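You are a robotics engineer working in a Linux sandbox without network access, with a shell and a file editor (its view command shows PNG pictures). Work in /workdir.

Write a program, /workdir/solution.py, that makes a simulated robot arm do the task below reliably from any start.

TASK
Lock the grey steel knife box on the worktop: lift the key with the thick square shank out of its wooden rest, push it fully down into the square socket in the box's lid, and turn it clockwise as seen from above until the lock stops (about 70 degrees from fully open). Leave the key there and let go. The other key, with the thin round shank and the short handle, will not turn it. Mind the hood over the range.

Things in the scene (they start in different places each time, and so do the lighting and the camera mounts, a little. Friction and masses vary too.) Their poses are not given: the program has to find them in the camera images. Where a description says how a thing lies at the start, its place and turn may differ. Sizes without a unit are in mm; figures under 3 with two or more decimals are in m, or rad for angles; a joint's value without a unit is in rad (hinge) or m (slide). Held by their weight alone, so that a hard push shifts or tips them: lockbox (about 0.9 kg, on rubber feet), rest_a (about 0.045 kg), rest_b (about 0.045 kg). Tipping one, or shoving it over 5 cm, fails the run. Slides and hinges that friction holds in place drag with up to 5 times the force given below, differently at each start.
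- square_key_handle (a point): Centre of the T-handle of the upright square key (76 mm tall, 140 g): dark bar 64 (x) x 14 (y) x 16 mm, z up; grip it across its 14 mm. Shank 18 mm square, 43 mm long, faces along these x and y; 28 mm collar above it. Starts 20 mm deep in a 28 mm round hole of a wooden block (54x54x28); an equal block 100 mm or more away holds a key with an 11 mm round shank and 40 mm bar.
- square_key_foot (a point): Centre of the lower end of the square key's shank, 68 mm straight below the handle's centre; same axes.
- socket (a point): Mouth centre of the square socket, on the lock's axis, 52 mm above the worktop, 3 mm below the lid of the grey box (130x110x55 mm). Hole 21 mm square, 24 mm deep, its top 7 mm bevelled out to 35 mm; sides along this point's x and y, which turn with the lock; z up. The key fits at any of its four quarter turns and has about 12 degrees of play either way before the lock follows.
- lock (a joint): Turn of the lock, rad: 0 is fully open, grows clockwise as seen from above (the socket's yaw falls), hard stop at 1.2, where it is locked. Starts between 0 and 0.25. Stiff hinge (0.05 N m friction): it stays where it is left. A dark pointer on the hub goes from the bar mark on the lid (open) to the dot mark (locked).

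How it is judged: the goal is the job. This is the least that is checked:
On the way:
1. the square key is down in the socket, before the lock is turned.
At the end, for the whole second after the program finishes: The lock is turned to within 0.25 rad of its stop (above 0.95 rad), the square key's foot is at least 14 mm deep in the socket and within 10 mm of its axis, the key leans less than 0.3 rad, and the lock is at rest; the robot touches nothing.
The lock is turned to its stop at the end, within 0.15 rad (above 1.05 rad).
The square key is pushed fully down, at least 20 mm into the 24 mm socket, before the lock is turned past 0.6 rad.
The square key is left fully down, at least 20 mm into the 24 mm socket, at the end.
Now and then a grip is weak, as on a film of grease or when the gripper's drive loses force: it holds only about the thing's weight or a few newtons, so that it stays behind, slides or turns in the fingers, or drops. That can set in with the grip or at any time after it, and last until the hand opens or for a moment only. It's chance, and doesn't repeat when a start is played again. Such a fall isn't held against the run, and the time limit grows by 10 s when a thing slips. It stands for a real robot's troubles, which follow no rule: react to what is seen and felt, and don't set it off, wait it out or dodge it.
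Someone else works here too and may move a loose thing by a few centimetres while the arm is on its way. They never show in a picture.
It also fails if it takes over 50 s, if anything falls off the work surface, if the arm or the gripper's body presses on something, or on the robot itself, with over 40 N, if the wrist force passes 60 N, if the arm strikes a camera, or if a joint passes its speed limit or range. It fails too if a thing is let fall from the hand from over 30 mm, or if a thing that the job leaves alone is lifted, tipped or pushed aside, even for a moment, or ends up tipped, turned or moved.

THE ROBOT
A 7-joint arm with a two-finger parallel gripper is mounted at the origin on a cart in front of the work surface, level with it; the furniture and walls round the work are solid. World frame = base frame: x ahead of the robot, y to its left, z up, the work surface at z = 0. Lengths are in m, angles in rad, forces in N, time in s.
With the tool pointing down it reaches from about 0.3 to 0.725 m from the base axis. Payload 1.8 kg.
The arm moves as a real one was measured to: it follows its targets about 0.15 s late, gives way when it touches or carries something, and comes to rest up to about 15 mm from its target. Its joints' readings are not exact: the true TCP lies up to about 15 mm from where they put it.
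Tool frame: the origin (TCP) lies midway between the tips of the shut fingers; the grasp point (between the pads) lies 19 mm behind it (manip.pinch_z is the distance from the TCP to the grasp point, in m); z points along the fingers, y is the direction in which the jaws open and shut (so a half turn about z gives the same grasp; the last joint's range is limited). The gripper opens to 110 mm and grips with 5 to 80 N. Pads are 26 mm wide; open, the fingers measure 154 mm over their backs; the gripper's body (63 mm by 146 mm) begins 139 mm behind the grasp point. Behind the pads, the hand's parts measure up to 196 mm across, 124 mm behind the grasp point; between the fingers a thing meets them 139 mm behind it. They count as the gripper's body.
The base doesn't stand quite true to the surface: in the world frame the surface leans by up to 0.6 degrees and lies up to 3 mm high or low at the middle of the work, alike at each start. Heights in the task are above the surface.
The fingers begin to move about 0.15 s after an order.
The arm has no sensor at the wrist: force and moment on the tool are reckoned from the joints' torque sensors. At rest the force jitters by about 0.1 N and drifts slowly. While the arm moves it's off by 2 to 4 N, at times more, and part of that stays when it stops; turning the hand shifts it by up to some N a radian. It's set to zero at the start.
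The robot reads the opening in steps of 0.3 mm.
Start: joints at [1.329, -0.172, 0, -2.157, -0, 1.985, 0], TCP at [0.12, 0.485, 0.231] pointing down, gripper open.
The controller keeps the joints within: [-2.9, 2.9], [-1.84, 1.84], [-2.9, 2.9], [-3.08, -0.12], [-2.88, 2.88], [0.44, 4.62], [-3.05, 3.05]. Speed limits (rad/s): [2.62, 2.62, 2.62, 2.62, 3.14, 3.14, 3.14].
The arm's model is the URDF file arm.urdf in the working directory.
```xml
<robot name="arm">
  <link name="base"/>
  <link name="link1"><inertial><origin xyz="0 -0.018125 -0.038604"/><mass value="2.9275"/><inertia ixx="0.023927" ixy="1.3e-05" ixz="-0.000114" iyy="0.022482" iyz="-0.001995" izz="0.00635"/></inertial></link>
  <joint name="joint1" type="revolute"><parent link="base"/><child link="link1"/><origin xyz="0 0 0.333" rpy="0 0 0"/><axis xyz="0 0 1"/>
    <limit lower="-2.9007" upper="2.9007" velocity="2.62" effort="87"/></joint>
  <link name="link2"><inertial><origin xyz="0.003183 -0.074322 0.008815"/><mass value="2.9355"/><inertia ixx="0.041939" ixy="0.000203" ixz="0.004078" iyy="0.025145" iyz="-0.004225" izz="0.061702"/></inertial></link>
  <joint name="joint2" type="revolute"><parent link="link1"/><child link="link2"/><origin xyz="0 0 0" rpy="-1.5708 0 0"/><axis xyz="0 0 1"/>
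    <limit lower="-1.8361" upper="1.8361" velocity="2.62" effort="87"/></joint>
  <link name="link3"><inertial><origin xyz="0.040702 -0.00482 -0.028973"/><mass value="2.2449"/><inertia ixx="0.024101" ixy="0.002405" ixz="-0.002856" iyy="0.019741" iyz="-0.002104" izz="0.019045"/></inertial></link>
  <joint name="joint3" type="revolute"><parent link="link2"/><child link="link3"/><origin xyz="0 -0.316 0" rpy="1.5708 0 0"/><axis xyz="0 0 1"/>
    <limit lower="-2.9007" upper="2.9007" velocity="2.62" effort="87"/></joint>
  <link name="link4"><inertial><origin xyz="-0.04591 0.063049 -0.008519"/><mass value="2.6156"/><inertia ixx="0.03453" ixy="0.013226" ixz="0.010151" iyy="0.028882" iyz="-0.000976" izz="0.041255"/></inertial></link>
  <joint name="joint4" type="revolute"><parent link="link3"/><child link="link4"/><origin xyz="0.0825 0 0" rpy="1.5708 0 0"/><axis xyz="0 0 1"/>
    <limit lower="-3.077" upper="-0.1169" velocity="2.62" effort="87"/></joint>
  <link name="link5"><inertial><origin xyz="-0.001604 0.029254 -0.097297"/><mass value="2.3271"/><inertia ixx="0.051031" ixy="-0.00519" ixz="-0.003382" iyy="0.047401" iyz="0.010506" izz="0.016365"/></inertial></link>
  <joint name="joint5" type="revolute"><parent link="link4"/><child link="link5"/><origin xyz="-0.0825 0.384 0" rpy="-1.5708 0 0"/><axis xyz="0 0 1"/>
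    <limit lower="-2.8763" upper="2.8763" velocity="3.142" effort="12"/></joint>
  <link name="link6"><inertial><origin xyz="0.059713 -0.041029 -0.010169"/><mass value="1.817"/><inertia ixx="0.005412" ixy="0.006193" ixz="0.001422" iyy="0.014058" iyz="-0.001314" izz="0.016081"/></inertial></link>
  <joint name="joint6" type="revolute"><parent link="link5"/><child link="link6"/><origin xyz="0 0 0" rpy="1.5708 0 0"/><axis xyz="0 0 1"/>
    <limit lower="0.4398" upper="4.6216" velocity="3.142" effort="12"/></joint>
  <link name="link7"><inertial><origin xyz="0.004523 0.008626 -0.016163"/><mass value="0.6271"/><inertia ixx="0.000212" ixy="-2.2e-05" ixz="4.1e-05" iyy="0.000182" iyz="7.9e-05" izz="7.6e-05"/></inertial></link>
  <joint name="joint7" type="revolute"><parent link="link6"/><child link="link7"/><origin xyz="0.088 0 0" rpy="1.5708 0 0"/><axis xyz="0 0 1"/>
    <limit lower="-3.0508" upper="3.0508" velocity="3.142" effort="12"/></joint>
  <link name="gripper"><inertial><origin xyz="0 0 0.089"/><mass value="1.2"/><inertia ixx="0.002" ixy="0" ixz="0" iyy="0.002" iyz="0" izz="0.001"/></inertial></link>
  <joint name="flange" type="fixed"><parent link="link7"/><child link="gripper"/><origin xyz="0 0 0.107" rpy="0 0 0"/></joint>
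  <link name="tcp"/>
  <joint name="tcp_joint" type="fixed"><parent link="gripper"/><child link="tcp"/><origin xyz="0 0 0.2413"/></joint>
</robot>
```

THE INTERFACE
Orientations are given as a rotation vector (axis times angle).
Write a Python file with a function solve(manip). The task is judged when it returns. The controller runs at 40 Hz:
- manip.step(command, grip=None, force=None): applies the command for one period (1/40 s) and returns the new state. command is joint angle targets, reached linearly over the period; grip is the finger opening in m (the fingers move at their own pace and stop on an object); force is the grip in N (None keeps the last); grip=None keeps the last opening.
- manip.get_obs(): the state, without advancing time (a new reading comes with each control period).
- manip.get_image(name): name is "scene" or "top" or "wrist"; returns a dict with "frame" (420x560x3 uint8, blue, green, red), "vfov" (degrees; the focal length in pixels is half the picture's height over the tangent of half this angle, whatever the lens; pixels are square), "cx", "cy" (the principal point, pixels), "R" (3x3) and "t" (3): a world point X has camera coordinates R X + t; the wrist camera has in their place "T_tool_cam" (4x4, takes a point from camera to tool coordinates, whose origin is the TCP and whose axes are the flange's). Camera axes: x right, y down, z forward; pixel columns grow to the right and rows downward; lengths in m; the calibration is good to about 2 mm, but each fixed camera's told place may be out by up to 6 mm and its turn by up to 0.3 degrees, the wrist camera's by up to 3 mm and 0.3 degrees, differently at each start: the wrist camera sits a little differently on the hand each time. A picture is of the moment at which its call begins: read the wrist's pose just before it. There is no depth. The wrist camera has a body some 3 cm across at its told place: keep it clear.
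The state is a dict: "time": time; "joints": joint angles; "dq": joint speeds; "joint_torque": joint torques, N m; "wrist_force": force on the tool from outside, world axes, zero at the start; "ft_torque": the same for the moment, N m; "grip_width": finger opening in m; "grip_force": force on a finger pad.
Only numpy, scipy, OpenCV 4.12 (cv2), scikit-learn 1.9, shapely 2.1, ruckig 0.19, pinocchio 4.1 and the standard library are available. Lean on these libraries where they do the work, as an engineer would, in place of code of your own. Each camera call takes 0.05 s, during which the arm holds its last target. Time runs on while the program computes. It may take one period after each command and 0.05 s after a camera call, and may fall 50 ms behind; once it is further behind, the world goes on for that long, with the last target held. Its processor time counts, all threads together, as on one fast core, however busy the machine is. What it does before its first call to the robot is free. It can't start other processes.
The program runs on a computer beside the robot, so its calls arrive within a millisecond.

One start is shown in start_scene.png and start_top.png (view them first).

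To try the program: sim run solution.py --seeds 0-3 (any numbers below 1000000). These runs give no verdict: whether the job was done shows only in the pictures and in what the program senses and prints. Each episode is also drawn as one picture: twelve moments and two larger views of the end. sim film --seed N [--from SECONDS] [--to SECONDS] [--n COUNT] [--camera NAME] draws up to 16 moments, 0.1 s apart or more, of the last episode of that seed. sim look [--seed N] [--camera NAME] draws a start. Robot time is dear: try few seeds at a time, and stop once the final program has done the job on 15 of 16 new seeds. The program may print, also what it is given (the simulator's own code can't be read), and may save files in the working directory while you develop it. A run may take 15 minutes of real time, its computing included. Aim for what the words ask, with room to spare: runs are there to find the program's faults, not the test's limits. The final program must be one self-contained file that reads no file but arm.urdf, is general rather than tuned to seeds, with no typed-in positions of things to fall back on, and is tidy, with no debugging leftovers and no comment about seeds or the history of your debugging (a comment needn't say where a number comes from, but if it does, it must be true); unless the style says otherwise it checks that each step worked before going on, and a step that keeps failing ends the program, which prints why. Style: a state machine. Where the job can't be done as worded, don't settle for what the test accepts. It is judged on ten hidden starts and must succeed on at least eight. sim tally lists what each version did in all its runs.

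View /workdir/start_scene.png

View /workdir/start_top.png

```bash
cd /workdir; ls -la; sim --help; sim run --help; sim look --help; sim film --help; nproc; which python python3
```

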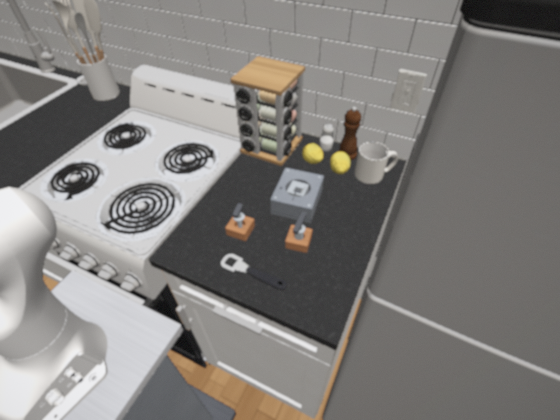

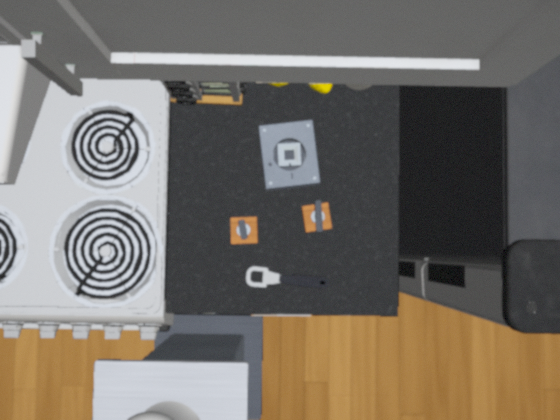

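```text
total 668
drwxr-xr-x  3 agent agent   4096 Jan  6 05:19 .
drwxr-xr-x 23 root  root    4096 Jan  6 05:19 ..
-rw-r--r--  1 agent agent   3548 Jan  1  1970 arm.urdf
drwxr-xr-x  2 agent agent   4096 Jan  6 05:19 pics
-rw-r--r--  1 agent agent 322277 Jan  1  1970 start_scene.png
-rw-r--r--  1 agent agent 343696 Jan  1  1970 start_top.png
usage: sim [-h] {run,look,film,tally} ...

positional arguments:
  {run,look,film,tally}

options:
  -h, --help            show this help message and exit
usage: sim run [-h] [--seeds SEEDS] [--film] program

positional arguments:
  program

options:
  -h, --help     show this help message and exit
  --seeds SEEDS
  --film
usage: sim look [-h] [--seed SEED] [--camera CAMERA]

options:
  -h, --help       show this help message and exit
  --seed SEED
  --camera CAMERA
usage: sim film [-h] [--seed SEED] [--from START] [--to STOP] [--n N]
                [--camera CAMERA]

options:
  -h, --help       show this help message and exit
  --seed SEED
  --from START
  --to STOP
  --n N
  --camera CAMERA
4
/bin/python
/bin/python3
```

```bash
cd /workdir; for s in 1 2 3; do sim look --seed $s --camera top; sim look --seed $s --camera scene; done; sim look --seed 1 --camera wrist; sim look --seed 4; ls pics; sim tally
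```

```text
picture: /workdir/pics/look_1.png
picture: /workdir/pics/look_2.png
picture: /workdir/pics/look_3.png
picture: /workdir/pics/look_4.png
picture: /workdir/pics/look_5.png
picture: /workdir/pics/look_6.png
picture: /workdir/pics/look_7.png
picture: /workdir/pics/look_8.png
look_1.png
look_2.png
look_3.png
look_4.png
look_5.png
look_6.png
look_7.png
look_8.png
no runs yet
```

```bash
cd /workdir; python -c "
import cv2,numpy as np
I=[cv2.imread(f'pics/look_{i}.png') for i in range(1,9)]
print([i.shape for i in I])
I=[cv2.resize(i,(560,420)) for i in I]
cv2.imwrite('m.png',np.vstack([np.hstack([I[0],I[2],I[4]]),np.hstack([I[1],I[3],I[5]]),np.hstack([I[6],I[7],I[7]])]))"
```

View /workdir/m.png

```text
[(420, 560, 3), (420, 560, 3), (420, 560, 3), (420, 560, 3), (420, 560, 3), (420, 560, 3), (420, 560, 3), (420, 560, 3)]
```

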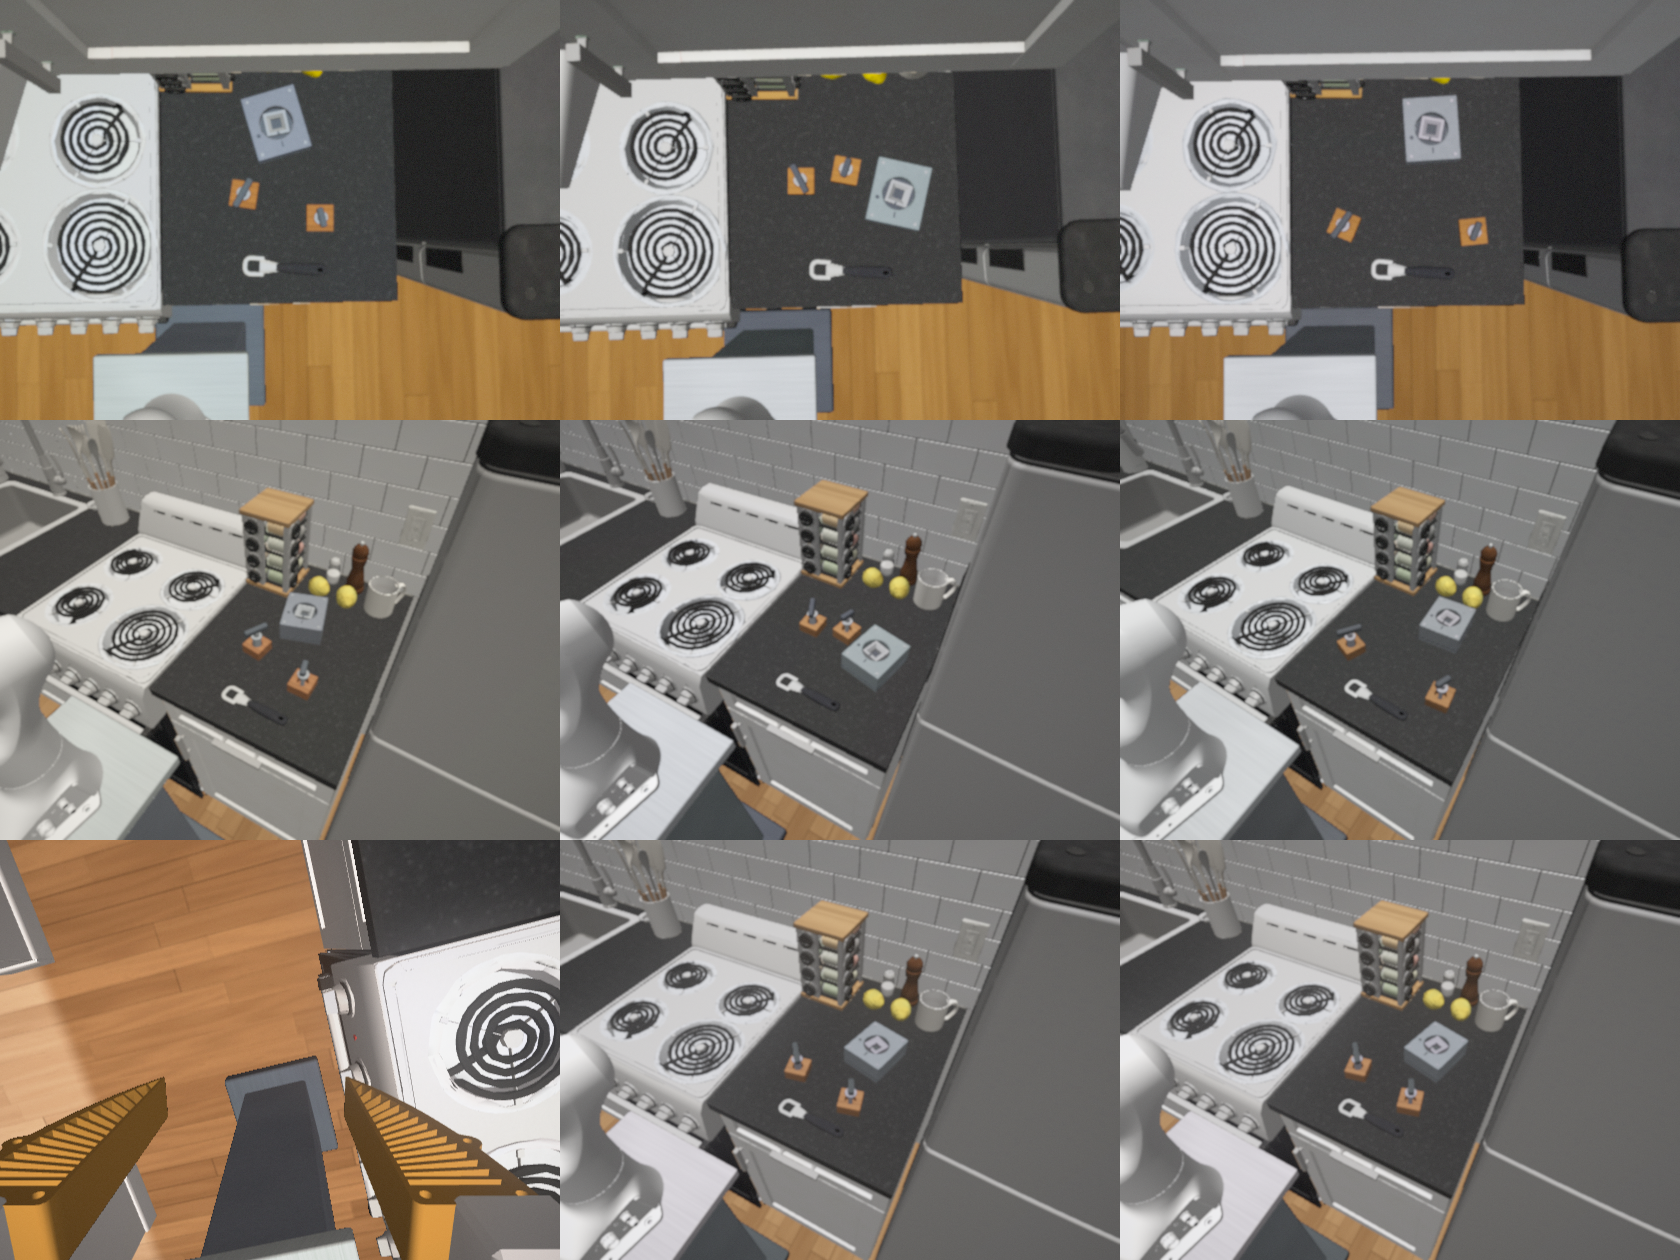

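```bash
cd /workdir; mkdir -p d; cat > probe.py <<'E'
import numpy as np, pickle
def solve(manip):
    np.set_printoptions(precision=4,suppress=True)
    print(manip.get_obs(), manip.pinch_z, [a for a in dir(manip) if not a.startswith('_')])
    out={}
    for n in ('scene','top','wrist'):
        im=manip.get_image(n); out[n]=im
        print(n,{k:v for k,v in im.items() if k!='frame'})
    pickle.dump(out,open('d/probe.pkl','wb'))
E
sim run probe.py --seeds 0; ls d pics
```

```text
seed 0: ran (1.45 s)
  peaks (forces smoothed over 0.04 s; joint_speed as a share of its limit): {'wrist_N': 0.06, 'joint_speed': 0.0}
  printed:
    {'time': 0.0, 'joints': array([ 1.329 , -0.1681,  0.    , -2.1559, -0.    ,  1.9854,  0.    ]), 'dq': array([-0.0024, -0.0013, -0.0022, -0.0003,  0.0011,  0.0039,  0.0004]), 'joint_torque': array([ -0.0686, -28.0363,  -0.2051,  25.4198,   0.7438,   2.6751,
            -0.0448]), 'wrist_force': array([0., 0., 0.]), 'ft_torque': array([-0.0027, -0.0017, -0.0041]), 'grip_force': 0.0, 'grip_width': 0.11042199999999999} 0.0189 ['MotionError', 'get_image', 'get_obs', 'pinch_z', 'step']
    scene {'vfov': 62.63246446867925, 'cx': 277.8682497987671, 'cy': 213.83720196410354, 'R': array([[ 0.4558, -0.8897, -0.0268],
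           [-0.6701, -0.3231, -0.6682],
           [ 0.5859,  0.3225, -0.7435]]), 't': array([-0.421 ,  0.2791,  0.6966])}
    top {'vfov': 35.0800983205918, 'cx': 280.60824593053246, 'cy': 202.3509461315953, 'R': array([[ 0.0027, -1.    , -0.0018],
           [-0.9977, -0.0026, -0.0674],
           [ 0.0674,  0.002 , -0.9977]]), 't': array([-0.2107,  0.4892,  1.3597])}
    wrist {'vfov': 58.00446224375746, 'cx': 279.4261945301471, 'cy': 212.9988622635421, 'T_tool_cam': array([[-0.0013, -0.9681, -0.2504,  0.0827],
           [ 1.    , -0.0012, -0.0003,  0.0125],
           [-0.    , -0.2504,  0.9681, -0.2208],
           [ 0.    ,  0.    ,  0.    ,  1.    ]])}
1 run
d:
probe.pkl

pics:
look_1.png
look_2.png
look_3.png
look_4.png
look_5.png
look_6.png
look_7.png
look_8.png
```

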